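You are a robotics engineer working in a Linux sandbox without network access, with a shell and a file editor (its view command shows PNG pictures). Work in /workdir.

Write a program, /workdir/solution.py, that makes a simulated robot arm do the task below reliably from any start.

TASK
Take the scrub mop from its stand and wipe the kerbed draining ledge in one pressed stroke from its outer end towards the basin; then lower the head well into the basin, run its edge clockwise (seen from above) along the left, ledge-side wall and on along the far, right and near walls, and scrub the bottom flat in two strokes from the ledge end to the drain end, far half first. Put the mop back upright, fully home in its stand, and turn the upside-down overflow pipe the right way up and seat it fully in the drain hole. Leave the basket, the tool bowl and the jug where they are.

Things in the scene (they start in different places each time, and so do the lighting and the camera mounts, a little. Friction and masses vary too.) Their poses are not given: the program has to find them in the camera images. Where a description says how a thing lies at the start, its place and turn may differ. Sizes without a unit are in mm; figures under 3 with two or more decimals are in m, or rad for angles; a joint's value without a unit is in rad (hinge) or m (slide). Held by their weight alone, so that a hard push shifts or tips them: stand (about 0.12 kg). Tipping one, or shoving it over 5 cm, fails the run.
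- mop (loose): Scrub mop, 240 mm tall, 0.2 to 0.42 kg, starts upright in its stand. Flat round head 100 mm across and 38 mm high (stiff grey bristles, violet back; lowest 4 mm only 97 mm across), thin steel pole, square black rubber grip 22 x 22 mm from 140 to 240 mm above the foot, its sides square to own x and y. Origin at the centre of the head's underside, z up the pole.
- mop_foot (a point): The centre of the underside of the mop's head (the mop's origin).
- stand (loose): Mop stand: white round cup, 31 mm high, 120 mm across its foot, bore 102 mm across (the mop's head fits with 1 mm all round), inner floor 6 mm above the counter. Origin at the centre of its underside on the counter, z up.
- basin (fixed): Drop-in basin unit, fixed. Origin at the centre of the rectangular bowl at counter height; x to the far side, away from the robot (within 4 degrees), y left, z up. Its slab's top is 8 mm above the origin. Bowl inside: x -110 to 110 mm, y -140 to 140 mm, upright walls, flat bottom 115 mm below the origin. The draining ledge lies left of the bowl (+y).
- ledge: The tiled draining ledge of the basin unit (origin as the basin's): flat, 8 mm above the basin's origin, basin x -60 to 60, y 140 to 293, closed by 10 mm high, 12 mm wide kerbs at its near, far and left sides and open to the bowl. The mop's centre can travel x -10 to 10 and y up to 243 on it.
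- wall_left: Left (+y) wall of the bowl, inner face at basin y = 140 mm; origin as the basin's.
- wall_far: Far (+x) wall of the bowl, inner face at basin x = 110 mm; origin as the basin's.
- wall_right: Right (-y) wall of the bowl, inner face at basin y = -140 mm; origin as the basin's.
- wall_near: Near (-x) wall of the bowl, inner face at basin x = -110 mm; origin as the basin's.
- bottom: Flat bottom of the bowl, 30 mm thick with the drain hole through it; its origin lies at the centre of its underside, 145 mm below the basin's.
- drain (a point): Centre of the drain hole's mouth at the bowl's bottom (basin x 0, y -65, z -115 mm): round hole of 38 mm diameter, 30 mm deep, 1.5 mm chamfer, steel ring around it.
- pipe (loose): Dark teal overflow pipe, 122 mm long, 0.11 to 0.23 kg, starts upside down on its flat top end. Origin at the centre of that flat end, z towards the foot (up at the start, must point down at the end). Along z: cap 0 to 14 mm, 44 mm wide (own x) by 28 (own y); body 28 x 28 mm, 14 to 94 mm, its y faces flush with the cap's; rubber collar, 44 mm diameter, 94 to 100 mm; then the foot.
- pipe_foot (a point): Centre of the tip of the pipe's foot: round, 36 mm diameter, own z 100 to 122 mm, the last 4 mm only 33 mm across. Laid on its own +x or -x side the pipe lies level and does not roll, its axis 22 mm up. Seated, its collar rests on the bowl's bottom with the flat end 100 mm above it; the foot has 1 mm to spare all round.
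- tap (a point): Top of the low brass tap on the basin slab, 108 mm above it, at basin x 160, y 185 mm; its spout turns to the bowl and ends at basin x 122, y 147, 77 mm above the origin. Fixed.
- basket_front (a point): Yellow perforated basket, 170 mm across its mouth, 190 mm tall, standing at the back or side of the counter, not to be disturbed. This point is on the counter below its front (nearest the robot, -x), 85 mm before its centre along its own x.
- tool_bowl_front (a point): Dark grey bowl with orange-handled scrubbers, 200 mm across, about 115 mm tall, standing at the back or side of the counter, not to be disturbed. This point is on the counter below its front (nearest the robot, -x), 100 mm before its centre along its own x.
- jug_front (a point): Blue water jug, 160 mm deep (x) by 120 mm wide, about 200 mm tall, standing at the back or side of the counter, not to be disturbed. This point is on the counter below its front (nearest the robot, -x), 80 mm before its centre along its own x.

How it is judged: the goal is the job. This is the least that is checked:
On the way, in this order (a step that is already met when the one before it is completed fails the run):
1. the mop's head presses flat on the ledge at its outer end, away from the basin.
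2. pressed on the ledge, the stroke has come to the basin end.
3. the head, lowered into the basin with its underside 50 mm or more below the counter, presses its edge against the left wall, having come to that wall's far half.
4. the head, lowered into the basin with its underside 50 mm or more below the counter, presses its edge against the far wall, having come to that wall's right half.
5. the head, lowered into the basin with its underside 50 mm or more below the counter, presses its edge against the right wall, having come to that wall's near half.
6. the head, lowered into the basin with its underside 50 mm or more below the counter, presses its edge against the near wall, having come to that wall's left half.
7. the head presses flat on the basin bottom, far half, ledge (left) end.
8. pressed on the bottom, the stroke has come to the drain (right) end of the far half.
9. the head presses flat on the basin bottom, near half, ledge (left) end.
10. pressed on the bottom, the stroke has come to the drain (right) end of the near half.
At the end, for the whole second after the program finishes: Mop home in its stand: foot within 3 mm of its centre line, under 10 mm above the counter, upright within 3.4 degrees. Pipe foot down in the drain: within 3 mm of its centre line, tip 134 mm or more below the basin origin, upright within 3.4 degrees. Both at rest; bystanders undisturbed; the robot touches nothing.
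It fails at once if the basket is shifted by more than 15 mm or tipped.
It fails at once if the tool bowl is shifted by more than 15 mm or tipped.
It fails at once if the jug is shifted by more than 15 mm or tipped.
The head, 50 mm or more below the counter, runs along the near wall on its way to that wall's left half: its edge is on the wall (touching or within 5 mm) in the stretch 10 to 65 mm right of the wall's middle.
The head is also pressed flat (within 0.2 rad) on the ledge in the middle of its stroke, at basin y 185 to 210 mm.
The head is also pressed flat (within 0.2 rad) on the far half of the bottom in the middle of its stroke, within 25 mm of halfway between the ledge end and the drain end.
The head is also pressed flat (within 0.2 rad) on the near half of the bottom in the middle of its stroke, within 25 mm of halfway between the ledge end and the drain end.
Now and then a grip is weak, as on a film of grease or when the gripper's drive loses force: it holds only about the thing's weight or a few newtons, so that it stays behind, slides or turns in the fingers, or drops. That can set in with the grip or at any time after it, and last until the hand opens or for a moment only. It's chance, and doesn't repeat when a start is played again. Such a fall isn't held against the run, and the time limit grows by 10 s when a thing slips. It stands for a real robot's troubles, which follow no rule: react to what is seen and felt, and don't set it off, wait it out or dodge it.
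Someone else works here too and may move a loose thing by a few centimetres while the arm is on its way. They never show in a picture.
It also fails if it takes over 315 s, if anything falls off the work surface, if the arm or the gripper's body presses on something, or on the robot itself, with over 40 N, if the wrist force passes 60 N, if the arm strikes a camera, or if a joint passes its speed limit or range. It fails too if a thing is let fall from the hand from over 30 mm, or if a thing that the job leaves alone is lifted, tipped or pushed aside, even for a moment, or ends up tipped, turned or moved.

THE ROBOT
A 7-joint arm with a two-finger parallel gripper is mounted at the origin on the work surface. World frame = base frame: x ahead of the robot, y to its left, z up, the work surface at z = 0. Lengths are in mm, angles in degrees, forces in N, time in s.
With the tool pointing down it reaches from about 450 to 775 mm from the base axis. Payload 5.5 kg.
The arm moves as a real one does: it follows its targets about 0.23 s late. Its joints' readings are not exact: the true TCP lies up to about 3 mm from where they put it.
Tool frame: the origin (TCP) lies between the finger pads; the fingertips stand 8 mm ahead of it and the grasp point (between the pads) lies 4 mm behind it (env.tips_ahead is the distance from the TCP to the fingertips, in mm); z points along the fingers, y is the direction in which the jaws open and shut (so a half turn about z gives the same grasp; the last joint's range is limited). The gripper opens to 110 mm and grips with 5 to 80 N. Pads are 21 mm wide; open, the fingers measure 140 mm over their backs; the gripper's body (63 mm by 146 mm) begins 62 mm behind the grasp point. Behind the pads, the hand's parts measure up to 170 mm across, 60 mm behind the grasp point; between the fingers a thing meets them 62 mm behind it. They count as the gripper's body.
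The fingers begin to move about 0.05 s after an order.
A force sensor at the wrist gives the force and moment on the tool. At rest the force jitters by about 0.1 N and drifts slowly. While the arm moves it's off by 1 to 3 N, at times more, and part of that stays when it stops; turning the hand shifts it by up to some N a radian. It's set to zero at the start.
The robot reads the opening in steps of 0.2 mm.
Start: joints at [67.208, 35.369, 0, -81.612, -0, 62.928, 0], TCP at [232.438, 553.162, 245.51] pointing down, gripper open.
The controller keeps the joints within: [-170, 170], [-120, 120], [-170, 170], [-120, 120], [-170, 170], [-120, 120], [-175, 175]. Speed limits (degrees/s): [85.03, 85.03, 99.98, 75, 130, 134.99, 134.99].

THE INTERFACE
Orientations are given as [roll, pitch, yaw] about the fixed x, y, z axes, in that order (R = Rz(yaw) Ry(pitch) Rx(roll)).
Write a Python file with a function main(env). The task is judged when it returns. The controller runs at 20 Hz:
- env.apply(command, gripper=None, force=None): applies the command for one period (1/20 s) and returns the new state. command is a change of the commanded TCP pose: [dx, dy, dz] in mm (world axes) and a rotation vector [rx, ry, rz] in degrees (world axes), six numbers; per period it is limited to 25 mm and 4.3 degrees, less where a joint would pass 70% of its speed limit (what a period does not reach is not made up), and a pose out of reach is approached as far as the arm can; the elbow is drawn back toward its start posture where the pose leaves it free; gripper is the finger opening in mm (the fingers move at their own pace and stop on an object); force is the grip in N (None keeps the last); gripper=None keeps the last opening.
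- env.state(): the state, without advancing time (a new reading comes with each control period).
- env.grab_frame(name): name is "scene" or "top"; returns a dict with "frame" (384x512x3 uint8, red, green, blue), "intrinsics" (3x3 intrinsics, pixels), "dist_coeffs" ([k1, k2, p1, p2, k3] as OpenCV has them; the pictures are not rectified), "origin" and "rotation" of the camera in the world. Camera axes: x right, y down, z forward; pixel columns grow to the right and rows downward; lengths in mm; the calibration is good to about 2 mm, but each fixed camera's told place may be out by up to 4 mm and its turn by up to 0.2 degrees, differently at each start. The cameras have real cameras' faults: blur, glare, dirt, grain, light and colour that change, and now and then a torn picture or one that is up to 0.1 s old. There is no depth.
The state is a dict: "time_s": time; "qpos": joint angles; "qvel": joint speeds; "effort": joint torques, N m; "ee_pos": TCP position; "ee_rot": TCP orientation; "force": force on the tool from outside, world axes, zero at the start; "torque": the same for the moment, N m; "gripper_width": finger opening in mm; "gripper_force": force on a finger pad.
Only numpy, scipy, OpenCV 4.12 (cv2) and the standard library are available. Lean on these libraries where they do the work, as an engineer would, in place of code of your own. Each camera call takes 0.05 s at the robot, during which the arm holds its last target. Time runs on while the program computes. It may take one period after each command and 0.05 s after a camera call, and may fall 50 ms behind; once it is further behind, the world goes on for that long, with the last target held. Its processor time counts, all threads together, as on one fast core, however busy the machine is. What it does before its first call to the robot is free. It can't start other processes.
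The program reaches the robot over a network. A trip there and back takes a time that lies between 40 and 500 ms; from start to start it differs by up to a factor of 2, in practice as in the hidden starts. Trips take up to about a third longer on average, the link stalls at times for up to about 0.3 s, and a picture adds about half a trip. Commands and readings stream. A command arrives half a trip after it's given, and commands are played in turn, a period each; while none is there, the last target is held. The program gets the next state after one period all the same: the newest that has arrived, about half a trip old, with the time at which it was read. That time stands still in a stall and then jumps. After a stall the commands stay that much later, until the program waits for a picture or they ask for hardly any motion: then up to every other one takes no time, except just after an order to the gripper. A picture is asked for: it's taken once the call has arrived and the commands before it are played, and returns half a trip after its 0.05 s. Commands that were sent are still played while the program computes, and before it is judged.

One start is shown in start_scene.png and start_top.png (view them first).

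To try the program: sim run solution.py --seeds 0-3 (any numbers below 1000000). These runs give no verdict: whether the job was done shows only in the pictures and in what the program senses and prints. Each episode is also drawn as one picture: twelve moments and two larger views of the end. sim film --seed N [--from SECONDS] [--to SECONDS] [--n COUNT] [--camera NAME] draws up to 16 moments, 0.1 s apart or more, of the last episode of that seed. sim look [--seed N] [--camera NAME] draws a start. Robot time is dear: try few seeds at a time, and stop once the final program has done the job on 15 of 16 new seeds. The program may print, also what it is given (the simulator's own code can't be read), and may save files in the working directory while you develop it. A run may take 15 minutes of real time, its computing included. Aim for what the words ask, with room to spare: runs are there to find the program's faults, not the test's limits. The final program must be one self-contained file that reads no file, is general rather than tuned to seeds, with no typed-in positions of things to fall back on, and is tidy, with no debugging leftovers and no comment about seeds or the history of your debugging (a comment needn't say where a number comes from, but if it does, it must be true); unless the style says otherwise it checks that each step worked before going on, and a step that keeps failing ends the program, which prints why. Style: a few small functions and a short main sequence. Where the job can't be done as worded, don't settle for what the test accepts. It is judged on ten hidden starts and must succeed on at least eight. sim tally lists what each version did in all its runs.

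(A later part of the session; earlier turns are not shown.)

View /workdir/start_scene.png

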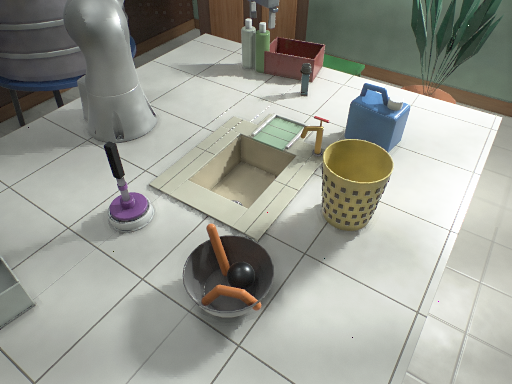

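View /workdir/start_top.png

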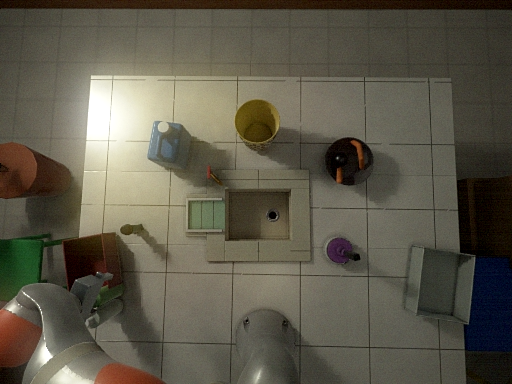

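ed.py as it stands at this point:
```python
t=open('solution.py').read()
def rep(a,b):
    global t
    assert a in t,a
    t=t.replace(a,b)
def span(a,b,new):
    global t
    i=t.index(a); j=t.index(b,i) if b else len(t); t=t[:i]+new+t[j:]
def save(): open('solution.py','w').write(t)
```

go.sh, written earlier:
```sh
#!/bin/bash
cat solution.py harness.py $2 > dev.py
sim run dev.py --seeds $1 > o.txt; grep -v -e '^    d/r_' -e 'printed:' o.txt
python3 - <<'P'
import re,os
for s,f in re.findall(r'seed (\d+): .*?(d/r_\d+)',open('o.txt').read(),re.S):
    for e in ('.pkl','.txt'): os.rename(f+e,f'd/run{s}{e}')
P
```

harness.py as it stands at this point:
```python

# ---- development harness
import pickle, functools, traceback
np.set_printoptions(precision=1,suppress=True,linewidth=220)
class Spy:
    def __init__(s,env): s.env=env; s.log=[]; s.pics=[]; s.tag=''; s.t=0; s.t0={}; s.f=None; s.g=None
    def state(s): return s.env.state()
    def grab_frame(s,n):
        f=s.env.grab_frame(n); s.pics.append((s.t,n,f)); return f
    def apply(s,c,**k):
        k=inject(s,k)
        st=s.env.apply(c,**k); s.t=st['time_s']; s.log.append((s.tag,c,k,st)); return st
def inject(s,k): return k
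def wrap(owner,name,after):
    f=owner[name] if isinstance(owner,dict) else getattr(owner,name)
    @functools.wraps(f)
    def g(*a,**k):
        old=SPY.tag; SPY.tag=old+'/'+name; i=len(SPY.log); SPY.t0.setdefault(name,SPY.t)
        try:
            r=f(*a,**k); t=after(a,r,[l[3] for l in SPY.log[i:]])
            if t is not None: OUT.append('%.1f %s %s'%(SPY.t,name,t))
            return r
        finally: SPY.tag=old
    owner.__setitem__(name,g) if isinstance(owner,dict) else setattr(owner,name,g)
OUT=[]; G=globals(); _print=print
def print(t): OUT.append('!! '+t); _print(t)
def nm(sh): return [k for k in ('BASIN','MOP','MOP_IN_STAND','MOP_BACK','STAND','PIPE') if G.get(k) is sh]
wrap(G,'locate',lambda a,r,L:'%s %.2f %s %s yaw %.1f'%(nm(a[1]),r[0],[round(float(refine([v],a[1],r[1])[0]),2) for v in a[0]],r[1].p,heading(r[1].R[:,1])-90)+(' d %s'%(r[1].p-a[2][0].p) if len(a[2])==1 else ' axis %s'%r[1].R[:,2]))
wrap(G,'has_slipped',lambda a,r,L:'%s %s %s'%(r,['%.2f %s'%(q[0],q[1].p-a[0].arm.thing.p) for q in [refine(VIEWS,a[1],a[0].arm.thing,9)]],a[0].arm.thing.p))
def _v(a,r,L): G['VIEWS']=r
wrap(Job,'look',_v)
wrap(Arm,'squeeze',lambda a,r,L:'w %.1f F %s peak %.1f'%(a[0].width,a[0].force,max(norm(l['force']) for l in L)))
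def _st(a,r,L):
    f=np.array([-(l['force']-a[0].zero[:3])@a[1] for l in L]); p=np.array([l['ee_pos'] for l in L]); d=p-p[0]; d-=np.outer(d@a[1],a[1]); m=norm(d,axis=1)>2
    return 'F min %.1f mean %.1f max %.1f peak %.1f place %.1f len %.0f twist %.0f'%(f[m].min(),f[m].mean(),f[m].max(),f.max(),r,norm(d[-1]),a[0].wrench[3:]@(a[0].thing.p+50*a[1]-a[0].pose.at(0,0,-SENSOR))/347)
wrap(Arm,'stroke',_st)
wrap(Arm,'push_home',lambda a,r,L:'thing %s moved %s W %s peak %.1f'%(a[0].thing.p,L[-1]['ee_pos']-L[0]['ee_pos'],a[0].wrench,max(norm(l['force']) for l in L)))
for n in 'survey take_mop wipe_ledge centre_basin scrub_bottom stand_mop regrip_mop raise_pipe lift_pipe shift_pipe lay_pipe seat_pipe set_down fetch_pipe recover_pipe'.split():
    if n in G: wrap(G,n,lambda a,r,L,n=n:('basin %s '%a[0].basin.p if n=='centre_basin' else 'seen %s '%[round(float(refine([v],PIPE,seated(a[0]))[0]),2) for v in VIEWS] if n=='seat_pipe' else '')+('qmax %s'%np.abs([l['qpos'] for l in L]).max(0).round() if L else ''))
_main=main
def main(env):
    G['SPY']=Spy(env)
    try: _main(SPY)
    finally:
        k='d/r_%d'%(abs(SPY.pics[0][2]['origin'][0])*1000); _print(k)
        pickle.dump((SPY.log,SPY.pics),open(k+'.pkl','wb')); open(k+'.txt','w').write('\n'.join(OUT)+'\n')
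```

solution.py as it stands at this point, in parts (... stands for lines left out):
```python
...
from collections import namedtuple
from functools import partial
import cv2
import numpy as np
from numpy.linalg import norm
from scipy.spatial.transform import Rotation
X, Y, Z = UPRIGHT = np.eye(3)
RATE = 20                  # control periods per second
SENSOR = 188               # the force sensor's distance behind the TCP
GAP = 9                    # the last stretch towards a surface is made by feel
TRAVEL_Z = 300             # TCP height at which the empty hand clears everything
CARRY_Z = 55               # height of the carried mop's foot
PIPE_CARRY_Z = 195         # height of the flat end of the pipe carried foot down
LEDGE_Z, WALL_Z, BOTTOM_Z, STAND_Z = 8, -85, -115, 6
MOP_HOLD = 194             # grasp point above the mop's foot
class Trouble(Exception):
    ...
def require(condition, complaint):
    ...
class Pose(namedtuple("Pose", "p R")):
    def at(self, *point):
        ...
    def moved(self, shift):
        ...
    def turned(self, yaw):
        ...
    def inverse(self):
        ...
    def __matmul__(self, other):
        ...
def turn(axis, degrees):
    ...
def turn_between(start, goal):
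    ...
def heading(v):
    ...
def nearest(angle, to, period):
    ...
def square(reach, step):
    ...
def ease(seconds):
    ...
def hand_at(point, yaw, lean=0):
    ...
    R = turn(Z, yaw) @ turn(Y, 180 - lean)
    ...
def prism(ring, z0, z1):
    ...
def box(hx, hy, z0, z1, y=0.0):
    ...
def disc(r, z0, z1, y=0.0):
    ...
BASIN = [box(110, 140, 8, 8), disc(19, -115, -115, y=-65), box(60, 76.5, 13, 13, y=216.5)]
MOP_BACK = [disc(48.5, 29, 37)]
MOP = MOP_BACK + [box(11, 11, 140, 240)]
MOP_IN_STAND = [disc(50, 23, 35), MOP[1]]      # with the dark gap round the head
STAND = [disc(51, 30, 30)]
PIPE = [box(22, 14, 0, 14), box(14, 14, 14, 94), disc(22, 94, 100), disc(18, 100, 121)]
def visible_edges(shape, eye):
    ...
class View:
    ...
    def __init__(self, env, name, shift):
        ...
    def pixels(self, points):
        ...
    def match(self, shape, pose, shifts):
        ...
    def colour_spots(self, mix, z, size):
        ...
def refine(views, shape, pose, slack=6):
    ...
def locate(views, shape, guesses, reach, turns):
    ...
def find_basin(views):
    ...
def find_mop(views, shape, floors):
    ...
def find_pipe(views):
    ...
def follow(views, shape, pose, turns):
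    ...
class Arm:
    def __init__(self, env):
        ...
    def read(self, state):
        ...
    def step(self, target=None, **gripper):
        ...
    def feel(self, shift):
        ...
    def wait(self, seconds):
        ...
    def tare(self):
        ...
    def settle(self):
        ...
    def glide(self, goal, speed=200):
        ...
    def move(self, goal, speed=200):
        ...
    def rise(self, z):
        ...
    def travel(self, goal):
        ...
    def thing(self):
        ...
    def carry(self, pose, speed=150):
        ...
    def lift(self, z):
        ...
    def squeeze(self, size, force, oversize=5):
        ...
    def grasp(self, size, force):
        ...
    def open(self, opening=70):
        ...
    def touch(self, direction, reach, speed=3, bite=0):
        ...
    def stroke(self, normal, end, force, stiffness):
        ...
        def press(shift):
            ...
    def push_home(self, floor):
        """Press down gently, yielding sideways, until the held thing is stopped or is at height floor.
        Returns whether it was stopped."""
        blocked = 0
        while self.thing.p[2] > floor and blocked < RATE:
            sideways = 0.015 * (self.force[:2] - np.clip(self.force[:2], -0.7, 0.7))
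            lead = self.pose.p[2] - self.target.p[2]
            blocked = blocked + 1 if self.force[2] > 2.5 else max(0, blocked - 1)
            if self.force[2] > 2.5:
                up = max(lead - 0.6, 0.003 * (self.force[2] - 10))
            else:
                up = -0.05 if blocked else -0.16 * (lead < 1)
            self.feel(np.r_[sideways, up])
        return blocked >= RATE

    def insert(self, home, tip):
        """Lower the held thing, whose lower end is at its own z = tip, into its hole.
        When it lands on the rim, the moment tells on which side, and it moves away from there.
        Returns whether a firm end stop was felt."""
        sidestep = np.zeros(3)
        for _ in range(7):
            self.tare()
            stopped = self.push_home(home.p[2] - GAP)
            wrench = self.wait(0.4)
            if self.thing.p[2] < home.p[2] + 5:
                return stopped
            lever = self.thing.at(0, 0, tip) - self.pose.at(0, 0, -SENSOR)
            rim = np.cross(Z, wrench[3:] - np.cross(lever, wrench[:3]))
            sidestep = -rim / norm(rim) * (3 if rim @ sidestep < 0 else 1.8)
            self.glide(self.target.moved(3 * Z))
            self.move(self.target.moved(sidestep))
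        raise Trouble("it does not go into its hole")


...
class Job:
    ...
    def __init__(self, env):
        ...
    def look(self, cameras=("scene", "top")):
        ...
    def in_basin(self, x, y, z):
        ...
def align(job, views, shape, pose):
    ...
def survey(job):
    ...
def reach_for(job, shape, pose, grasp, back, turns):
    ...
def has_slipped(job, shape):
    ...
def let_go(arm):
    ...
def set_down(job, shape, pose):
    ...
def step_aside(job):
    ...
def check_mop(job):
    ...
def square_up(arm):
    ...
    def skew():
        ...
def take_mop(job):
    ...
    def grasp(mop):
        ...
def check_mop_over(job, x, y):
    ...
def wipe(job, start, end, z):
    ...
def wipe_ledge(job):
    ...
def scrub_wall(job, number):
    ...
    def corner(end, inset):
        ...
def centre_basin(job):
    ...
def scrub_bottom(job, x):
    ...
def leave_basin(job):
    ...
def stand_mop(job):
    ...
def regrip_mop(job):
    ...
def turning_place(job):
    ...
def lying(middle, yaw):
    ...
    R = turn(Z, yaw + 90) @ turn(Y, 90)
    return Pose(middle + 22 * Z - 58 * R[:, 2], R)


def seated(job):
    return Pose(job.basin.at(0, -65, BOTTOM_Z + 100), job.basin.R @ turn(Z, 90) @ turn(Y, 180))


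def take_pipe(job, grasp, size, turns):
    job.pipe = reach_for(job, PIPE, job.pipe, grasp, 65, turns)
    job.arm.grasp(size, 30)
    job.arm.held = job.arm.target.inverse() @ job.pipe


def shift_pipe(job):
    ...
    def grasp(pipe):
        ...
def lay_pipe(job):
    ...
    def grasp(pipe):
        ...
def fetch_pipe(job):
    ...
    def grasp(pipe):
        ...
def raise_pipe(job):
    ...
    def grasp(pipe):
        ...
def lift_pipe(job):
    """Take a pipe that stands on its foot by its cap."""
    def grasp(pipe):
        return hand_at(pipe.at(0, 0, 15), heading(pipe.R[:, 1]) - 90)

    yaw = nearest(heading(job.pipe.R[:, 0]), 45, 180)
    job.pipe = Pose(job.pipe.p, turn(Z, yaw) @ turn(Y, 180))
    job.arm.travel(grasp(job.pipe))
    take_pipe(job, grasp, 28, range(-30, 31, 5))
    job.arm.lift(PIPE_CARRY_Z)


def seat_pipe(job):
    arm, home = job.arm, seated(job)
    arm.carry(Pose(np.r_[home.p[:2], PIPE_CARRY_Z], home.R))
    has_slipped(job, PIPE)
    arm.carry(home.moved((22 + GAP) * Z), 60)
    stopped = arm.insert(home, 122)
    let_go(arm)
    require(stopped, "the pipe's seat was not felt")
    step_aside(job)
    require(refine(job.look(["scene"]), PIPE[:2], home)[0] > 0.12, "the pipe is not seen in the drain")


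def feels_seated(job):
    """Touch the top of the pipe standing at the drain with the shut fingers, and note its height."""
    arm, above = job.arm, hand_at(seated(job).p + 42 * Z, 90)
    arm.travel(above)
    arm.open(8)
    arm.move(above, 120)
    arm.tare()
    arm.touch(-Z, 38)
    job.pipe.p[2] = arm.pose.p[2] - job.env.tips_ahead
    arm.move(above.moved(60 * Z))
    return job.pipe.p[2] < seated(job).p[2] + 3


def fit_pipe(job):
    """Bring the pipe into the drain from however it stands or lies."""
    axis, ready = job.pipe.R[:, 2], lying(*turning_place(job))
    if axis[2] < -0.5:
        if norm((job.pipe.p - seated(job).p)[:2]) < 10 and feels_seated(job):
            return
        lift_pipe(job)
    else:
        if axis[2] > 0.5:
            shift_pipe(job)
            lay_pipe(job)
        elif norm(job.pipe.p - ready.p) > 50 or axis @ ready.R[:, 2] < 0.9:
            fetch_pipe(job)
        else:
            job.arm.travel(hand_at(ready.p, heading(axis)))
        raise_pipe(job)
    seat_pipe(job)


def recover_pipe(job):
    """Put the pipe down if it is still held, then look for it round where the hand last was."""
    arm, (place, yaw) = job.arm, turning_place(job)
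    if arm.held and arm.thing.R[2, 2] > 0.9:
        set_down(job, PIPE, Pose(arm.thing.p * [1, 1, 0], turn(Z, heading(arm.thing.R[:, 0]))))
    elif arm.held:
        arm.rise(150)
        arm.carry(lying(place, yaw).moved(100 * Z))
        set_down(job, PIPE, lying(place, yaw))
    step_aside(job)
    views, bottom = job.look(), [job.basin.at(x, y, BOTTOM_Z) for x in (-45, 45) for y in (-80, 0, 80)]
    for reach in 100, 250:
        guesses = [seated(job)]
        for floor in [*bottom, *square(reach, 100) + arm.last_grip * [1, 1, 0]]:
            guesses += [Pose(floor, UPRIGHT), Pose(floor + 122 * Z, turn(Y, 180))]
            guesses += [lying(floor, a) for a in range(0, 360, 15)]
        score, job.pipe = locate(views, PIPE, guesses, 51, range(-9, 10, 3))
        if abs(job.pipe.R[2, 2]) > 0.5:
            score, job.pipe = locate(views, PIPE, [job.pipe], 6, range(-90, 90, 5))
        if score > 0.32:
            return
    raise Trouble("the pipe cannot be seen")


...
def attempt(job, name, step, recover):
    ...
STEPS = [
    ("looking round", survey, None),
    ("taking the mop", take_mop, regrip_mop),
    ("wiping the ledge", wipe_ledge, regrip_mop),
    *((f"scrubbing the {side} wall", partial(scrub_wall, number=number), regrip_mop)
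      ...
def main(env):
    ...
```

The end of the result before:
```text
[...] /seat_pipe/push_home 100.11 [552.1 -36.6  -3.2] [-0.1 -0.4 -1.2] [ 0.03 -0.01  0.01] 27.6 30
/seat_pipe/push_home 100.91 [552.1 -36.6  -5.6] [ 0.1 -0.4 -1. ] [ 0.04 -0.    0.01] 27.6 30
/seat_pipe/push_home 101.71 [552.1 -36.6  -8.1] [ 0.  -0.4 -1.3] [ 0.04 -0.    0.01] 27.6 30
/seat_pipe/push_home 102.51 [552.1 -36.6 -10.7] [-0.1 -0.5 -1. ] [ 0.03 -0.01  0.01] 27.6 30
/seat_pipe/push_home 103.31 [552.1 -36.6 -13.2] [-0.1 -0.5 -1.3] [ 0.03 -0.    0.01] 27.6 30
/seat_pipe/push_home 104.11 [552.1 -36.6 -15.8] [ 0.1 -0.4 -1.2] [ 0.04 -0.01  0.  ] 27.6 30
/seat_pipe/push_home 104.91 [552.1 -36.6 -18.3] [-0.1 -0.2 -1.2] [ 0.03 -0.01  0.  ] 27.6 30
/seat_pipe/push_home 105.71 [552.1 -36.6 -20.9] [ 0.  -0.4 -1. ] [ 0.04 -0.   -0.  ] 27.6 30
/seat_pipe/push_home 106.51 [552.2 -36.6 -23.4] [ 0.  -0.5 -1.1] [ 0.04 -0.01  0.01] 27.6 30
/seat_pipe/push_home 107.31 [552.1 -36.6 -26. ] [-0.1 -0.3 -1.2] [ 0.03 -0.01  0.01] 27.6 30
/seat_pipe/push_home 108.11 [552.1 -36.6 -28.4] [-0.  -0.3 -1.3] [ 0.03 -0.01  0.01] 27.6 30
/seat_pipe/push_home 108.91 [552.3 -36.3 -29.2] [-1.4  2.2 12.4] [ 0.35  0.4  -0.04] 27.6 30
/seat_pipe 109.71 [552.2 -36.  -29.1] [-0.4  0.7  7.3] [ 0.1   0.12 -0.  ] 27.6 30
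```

```bash
cd /workdir; python3 - <<'E'
from ed import *
span("    stopped = arm.insert(home, 122)","def fit_pipe",'''    arm.insert(home, 122)
    let_go(arm)
    require(is_seated(job), "the pipe stands too high")


def is_seated(job):
    """Touch the top of the pipe at the drain with the shut fingers, and note its height."""
    arm, home = job.arm, seated(job)
    above = hand_at(home.p + 40 * Z, 90)
    arm.open(8)
    arm.glide(above.moved(50 * Z))
    arm.move(above)
    arm.tare()
    arm.touch(-Z, 36)
    excess = arm.pose.p[2] - job.env.tips_ahead - home.p[2]
    job.pipe = home.moved(excess * Z)
    arm.move(above.moved(60 * Z))
    return excess < 2


''')
rep("""        if norm((job.pipe.p - seated(job).p)[:2]) < 10 and feels_seated(job):
""","""        job.arm.travel(hand_at(job.pipe.p, 90))
        if at_drain(job) and is_seated(job):
""")
rep("""    job.arm.travel(grasp(job.pipe))
    take_pipe(job, grasp, 28, range(-30, 31, 5))""","    take_pipe(job, grasp, 28, range(-30, 31, 5))")
rep("def take_pipe(",'''def at_drain(job):
    return norm((job.pipe.p - seated(job).p)[:2]) < 10


def take_pipe(''')
rep("""        if abs(job.pipe.R[2, 2]) > 0.5:
""","""        if job.pipe.p[2] == seated(job).p[2] and not at_drain(job):
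            job.pipe = job.pipe.moved(22 * Z)        # away from the drain its foot is on the bottom
        if abs(job.pipe.R[2, 2]) > 0.5:
""")
rep("""        return blocked >= RATE
""","")
rep('''height floor.
        Returns whether it was stopped."""''','''height floor."""''')
rep('''from there.
        Returns whether a firm end stop was felt."""''','''from there."""''')
rep("stopped = self.push_home","self.push_home"); rep("return stopped","return")
save()
h=open('harness.py').read().replace("class Spy:\n","class Spy:\n    tips_ahead=8.0\n").replace("for n in 'survey","wrap(G,'is_seated',lambda a,r,L:'%s %s'%(r,a[0].pipe.p))\nfor n in 'survey"); open('harness.py','w').write(h)
E
./go.sh 10 inj1.py; sed -n '/inject/,$p' d/run10.txt
```

```text
seed 10: ran (213.24 s, 31.99 s of it while the program computed)
  peaks (forces smoothed over 0.04 s; joint_speed as a share of its limit): {'wrist_N': 21.81, 'joint_speed': 0.69}
    67 s, fitting the pipe: inject: stood beside the drain
    126 s, fitting the pipe: the arm met an obstacle
    154 s, fitting the pipe: the arm met an obstacle
    183 s, fitting the pipe: the arm met an obstacle
    212 s, fitting the pipe: the arm met an obstacle
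    Stopped: fitting the pipe keeps failing.
seed 10 drawn, picture: /workdir/pics/film_60_10.png
1 run
!! 67 s, fitting the pipe: inject: stood beside the drain
72.0 locate ['PIPE'] 0.45 [0.28, 0.61] [569.    6.2 -15. ] yaw -266.2 axis [-0.  0. -1.]
72.0 locate ['PIPE'] 0.51 [0.44, 0.59] [567.9   8.4   7. ] yaw -266.2 d [-1.1  2.2  0. ]
84.5 locate ['PIPE'] 0.28 [0.31, 0.3] [558.7  18.4   7. ] yaw -256.2 d [-9.2 10.   0. ]
88.8 squeeze w 29.1 F [-0.  -0.3  0.2] peak 0.8
91.3 lift_pipe qmax [ 8. 56.  9. 92.  5. 67. 93.]
92.6 has_slipped False ['0.35 [-1.5  3.   0. ]'] [552.2 -36.5 195. ]
102.7 push_home thing [552.2 -37.1   2.6] moved [  0.1  -0.5 -13.4] W [  -0.4   -1.4   10.  -158.7  106.2   10.6] peak 17.4
112.0 push_home thing [551.9 -38.7 -15.1] moved [ -0.1   0.2 -20.6] W [ 0.3  0.5  9.1 41.6 28.9 -2.7] peak 20.6
!! 126 s, fitting the pipe: the arm met an obstacle
130.8 locate ['PIPE'] 0.40 [0.28, 0.51] [551.7 -40.2 -15. ] yaw 87.8 axis [ 0.  0. -1.]
130.8 locate ['PIPE'] 0.40 [0.28, 0.5] [551.3 -39.9 -15. ] yaw 82.8 d [-0.4  0.3  0. ]
!! 154 s, fitting the pipe: the arm met an obstacle
158.8 locate ['PIPE'] 0.40 [0.29, 0.52] [551.7 -40.2 -15. ] yaw 87.8 axis [ 0.  0. -1.]
158.8 locate ['PIPE'] 0.40 [0.28, 0.51] [551.2 -39.8 -15. ] yaw 82.8 d [-0.5  0.4  0. ]
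!! 183 s, fitting the pipe: the arm met an obstacle
187.6 locate ['PIPE'] 0.40 [0.29, 0.51] [551.7 -40.2 -15. ] yaw 87.8 axis [ 0.  0. -1.]
187.6 locate ['PIPE'] 0.40 [0.29, 0.51] [552.  -39.8 -15. ] yaw 87.8 d [0.3 0.4 0. ]
!! 212 s, fitting the pipe: the arm met an obstacle
!! Stopped: fitting the pipe keeps failing.
```

```bash
cd /workdir; python3 - <<'E'
from ed import *
rep("""    arm.touch(-Z, 36)
    excess = arm.pose.p[2] - job.env.tips_ahead - home.p[2]
""","""    arm.touch(-Z, 36)
    arm.wait(0.5)
    excess = arm.pose.p[2] - job.env.tips_ahead - home.p[2]
    print(f"{arm.time:.0f} s: the pipe's top is {excess:+.1f} mm from its seated height")
""")
save()
E
sim run solution.py --seeds 100-103
```

```text
seed 100: ran (220.85 s, 6.35 s of it while the program computed)
  peaks (forces smoothed over 0.04 s; joint_speed as a share of its limit): {'wrist_N': 21.63, 'joint_speed': 0.68}
  printed:
    218 s: the pipe's top is -0.9 mm from its seated height
    Done.
seed 101: ran (216.62 s, 6.34 s of it while the program computed)
  peaks (forces smoothed over 0.04 s; joint_speed as a share of its limit): {'wrist_N': 16.64, 'joint_speed': 0.69}
  printed:
    214 s: the pipe's top is -1.0 mm from its seated height
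    Done.
seed 102: ran (225.08 s, 6.5 s of it while the program computed)
  peaks (forces smoothed over 0.04 s; joint_speed as a share of its limit): {'wrist_N': 32.49, 'joint_speed': 0.69}; upsets: ['pipe was moved 26 mm at 132.3 s']
  printed:
    176 s: the grip is weak
    222 s: the pipe's top is -1.0 mm from its seated height
    Done.
seed 103: ran (225.35 s, 6.42 s of it while the program computed)
  peaks (forces smoothed over 0.04 s; joint_speed as a share of its limit): {'wrist_N': 29.14, 'joint_speed': 0.7}; upsets: ['pipe was moved 18 mm at 30.7 s']
  printed:
    159 s: the grip is weak
    222 s: the pipe's top is -1.0 mm from its seated height
    Done.
seed 100 drawn, picture: /workdir/pics/film_64_100.png
seed 101 drawn, picture: /workdir/pics/film_64_101.png
seed 102 drawn, picture: /workdir/pics/film_64_102.png
seed 103 drawn, picture: /workdir/pics/film_64_103.png
4 run
```

```bash
cd /workdir; sim run solution.py --seeds 104-109
```

View /workdir/pics/film_64_102.png

```text
seed 104: ran (216.72 s, 6.3 s of it while the program computed)
  peaks (forces smoothed over 0.04 s; joint_speed as a share of its limit): {'wrist_N': 16.01, 'joint_speed': 0.68}
  printed:
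    214 s: the pipe's top is -0.9 mm from its seated height
    Done.
seed 105: stopped at 152.22 s: the force at the wrist passed 60 N (152.22 s, 5.47 s of it while the program computed)
  peaks (forces smoothed over 0.04 s; joint_speed as a share of its limit): {'wrist_N': 61.08, 'joint_speed': 0.48}
  printed:
    142 s, putting the mop back: it does not go into its hole
seed 106: ran (215.42 s, 6.43 s of it while the program computed)
  peaks (forces smoothed over 0.04 s; joint_speed as a share of its limit): {'wrist_N': 19.5, 'joint_speed': 0.69}
  printed:
    213 s: the pipe's top is -0.9 mm from its seated height
    Done.
seed 107: ran (218.33 s, 6.37 s of it while the program computed)
  peaks (forces smoothed over 0.04 s; joint_speed as a share of its limit): {'wrist_N': 16.77, 'joint_speed': 0.69}
  printed:
    215 s: the pipe's top is -0.9 mm from its seated height
    Done.
seed 108: ran (225.72 s, 6.35 s of it while the program computed)
  peaks (forces smoothed over 0.04 s; joint_speed as a share of its limit): {'wrist_N': 16.45, 'joint_speed': 0.69}; upsets: ['pipe was moved 27 mm at 137.7 s']
  printed:
    223 s: the pipe's top is -0.9 mm from its seated height
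    Done.
seed 109: ran (212.86 s, 6.26 s of it while the program computed)
  peaks (forces smoothed over 0.04 s; joint_speed as a share of its limit): {'wrist_N': 16.51, 'joint_speed': 0.69}
  printed:
    210 s: the pipe's top is -0.9 mm from its seated height
    Done.
seed 104 drawn, picture: /workdir/pics/film_70_104.png
seed 105 drawn, picture: /workdir/pics/film_70_105.png
seed 106 drawn, picture: /workdir/pics/film_70_106.png
seed 107 drawn, picture: /workdir/pics/film_70_107.png
seed 108 drawn, picture: /workdir/pics/film_70_108.png
seed 109 drawn, picture: /workdir/pics/film_70_109.png
6 run
```

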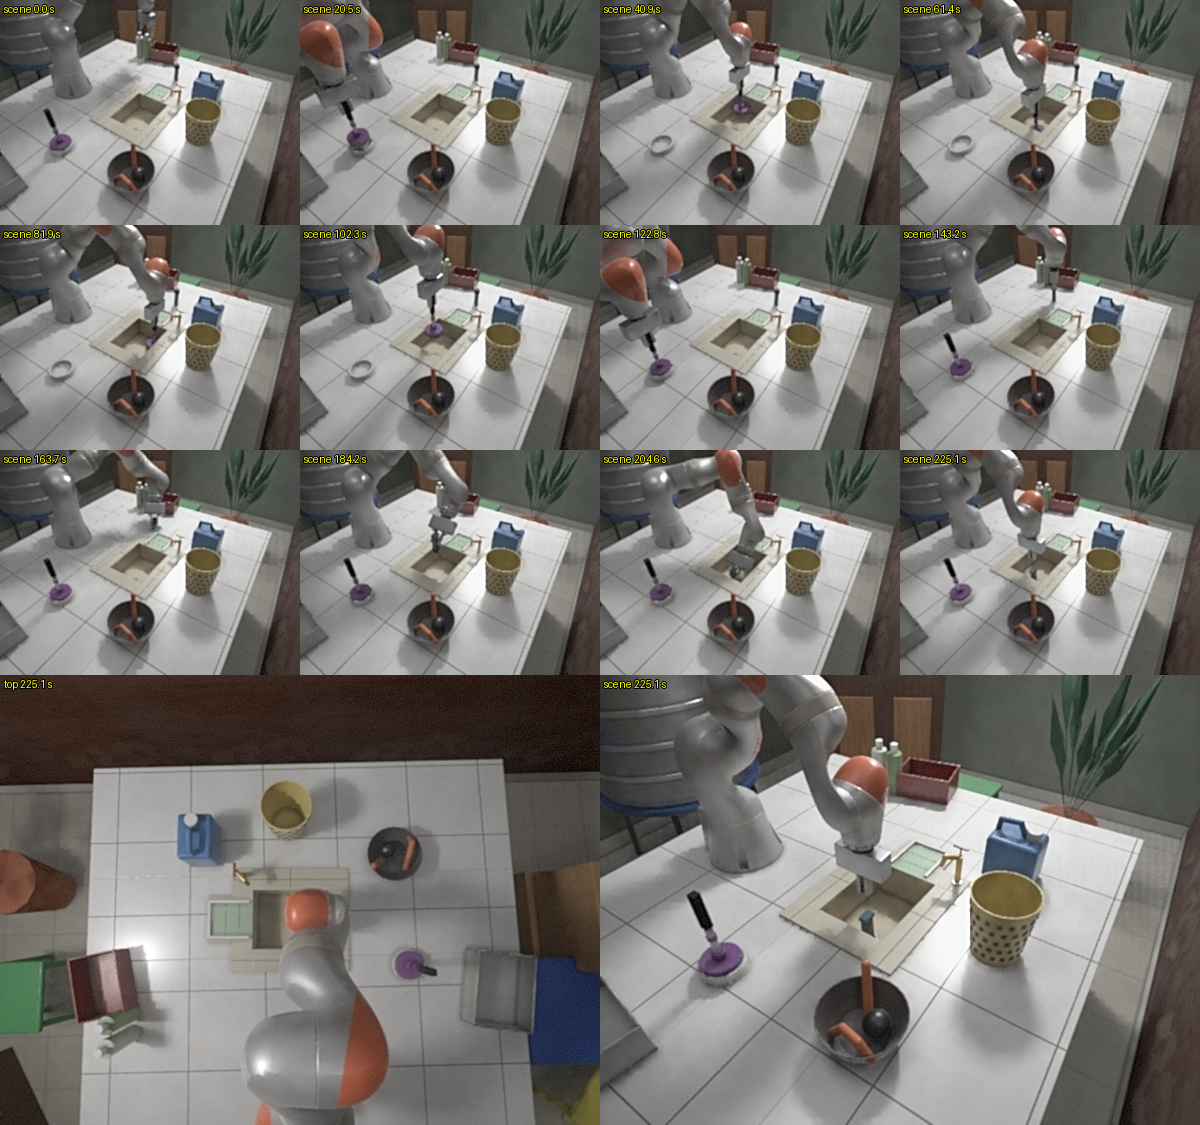

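```bash
cd /workdir; sim film --seed 105 --from 98 --to 152 --n 16; cp $(ls -t pics/part* | head -1) a.png; cp pics/film_70_105.png b.png; echo "STEPS[:]=STEPS[:-1]" > inj3.py; ./go.sh 105 inj3.py; cat d/run105.txt
```

View /workdir/a.png

View /workdir/b.png

```text
picture: /workdir/pics/part_1_105.png
seed 105: stopped at 153.00 s: the force at the wrist passed 60 N (153.0 s, 5.53 s of it while the program computed)
  peaks (forces smoothed over 0.04 s; joint_speed as a share of its limit): {'wrist_N': 62.8, 'joint_speed': 0.48}
    143 s, putting the mop back: it does not go into its hole
seed 105 drawn, picture: /workdir/pics/film_71_105.png
1 run
0.0 locate ['BASIN'] 0.45 [0.49, 0.39] [535.6  70.3   0. ] yaw 1.0 axis [0. 0. 1.]
0.0 locate ['BASIN'] 0.49 [0.49] [531.6  68.3   0. ] yaw 1.0 d [-4. -2.  0.]
0.0 locate ['BASIN'] 0.45 [0.45] [543.6  74.3   0. ] yaw 1.0 d [8. 4. 0.]
0.0 locate ['MOP_IN_STAND'] 0.59 [0.43, 0.75] [ 452.1 -381.     6. ] yaw -3.0 axis [0. 0. 1.]
0.0 locate ['PIPE'] 0.58 [0.48, 0.68] [387.8 446.1   0. ] yaw -223.7 axis [0. 0. 1.]
10.5 locate ['MOP_IN_STAND'] 0.57 [0.41, 0.73] [ 452.1 -381.7    6. ] yaw -6.0 d [ 0.1 -0.7  0. ]
15.2 squeeze w 25.5 F [-0.2  0.  -2.9] peak 2.9
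17.7 squeeze w 22.8 F [-0.1 -0.3 -1. ] peak 2.6
21.7 squeeze w 22.6 F [ 0.8 -0.5 -3. ] peak 3.1
21.7 locate ['MOP_BACK'] 0.22 [0.22] [ 455.  -379.9    5.9] yaw 7.2 d [3. 1. 0.]
23.5 has_slipped False ['0.32 [-6.   1.5  0. ]'] [ 451.9 -380.8   54.6]
29.4 has_slipped False ['0.54 [-3.   1.5  0. ]'] [531.4 305.1  54.7]
37.7 stroke F min 4.2 mean 9.8 max 14.1 peak 14.1 place -7.4 len 89 twist -18
39.6 has_slipped False ['0.62 [-4.5  1.5  0. ]'] [492.3 141.7  26.7]
48.2 stroke F min 5.2 mean 6.5 max 7.4 peak 7.4 place 152.5 len 109 twist 28
59.0 stroke F min 5.0 mean 6.4 max 7.2 peak 7.2 place 602.5 len 169 twist 4
68.1 stroke F min 5.7 mean 6.6 max 7.5 peak 7.5 place 35.8 len 109 twist 64
78.1 stroke F min 5.3 mean 6.6 max 7.5 peak 7.5 place -475.2 len 169 twist 184
81.1 has_slipped False ['0.42 [-4.5  1.5  0. ]'] [536.3 142.7 -85.1]
91.8 stroke F min 5.4 mean 12.1 max 14.8 peak 14.8 place 115.9 len 169 twist -26
94.2 has_slipped False ['0.47 [-6.   1.5  0. ]'] [483.4 141.6 -96.5]
104.4 stroke F min 4.6 mean 12.4 max 15.6 peak 19.3 place 115.9 len 169 twist -27
106.5 has_slipped False ['0.36 [-6.  -1.5  0. ]'] [527.2  87.3 -96.3]
112.1 has_slipped False ['0.31 [-7.5  1.5  0. ]'] [ 477.  -245.8   54.9]
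112.1 locate ['MOP_BACK'] 0.31 [0.31] [ 491.  -260.8   54.9] yaw -0.0 d [ 14. -15.   0.]
112.1 locate ['STAND'] 0.45 [0.45] [ 434.1 -364.     0. ] yaw 0.0 d [-18.  17.   0.]
120.2 push_home thing [ 434.1 -364.4   30.7] moved [ 0.  -0.4 -9.2] W [ -1.   -1.   11.9 -13.7 151.6  20.2] peak 10.8
123.6 push_home thing [ 432.9 -366.1   30.7] moved [ 0.1 -0.4 -2.6] W [ -1.   -1.1  11.7 -25.3 111.8  17.7] peak 11.0
127.2 push_home thing [ 431.  -368.7   30.7] moved [ 0.2 -0.4 -2.6] W [ -0.8  -1.2  11.6 -47.5  96.   11.2] peak 10.4
130.7 push_home thing [ 429.9 -371.7   30.6] moved [ 0.2 -0.5 -2.6] W [ -0.5  -1.5  11.2 -26.   33.4  15.1] peak 10.1
134.3 push_home thing [ 429.2 -375.    30.6] moved [ 0.2 -0.5 -2.6] W [ -0.1  -1.4  11.1 -45.5  -2.    7.6] peak 9.8
137.8 push_home thing [ 428.8 -378.2   30.6] moved [ 0.2 -0.5 -2.6] W [  0.3  -1.4  11.  -61.6 -45.8  -9.7] peak 9.7
141.4 push_home thing [ 429.4 -381.4   30.6] moved [ 0.2 -0.5 -2.6] W [  0.5  -1.4  10.6 -64.8 -94.1 -12.2] peak 8.9
!! 143 s, putting the mop back: it does not go into its hole
149.3 has_slipped True ['0.47 [-4.5 -3.   0. ]'] [533.8 112.6  72.9]
```

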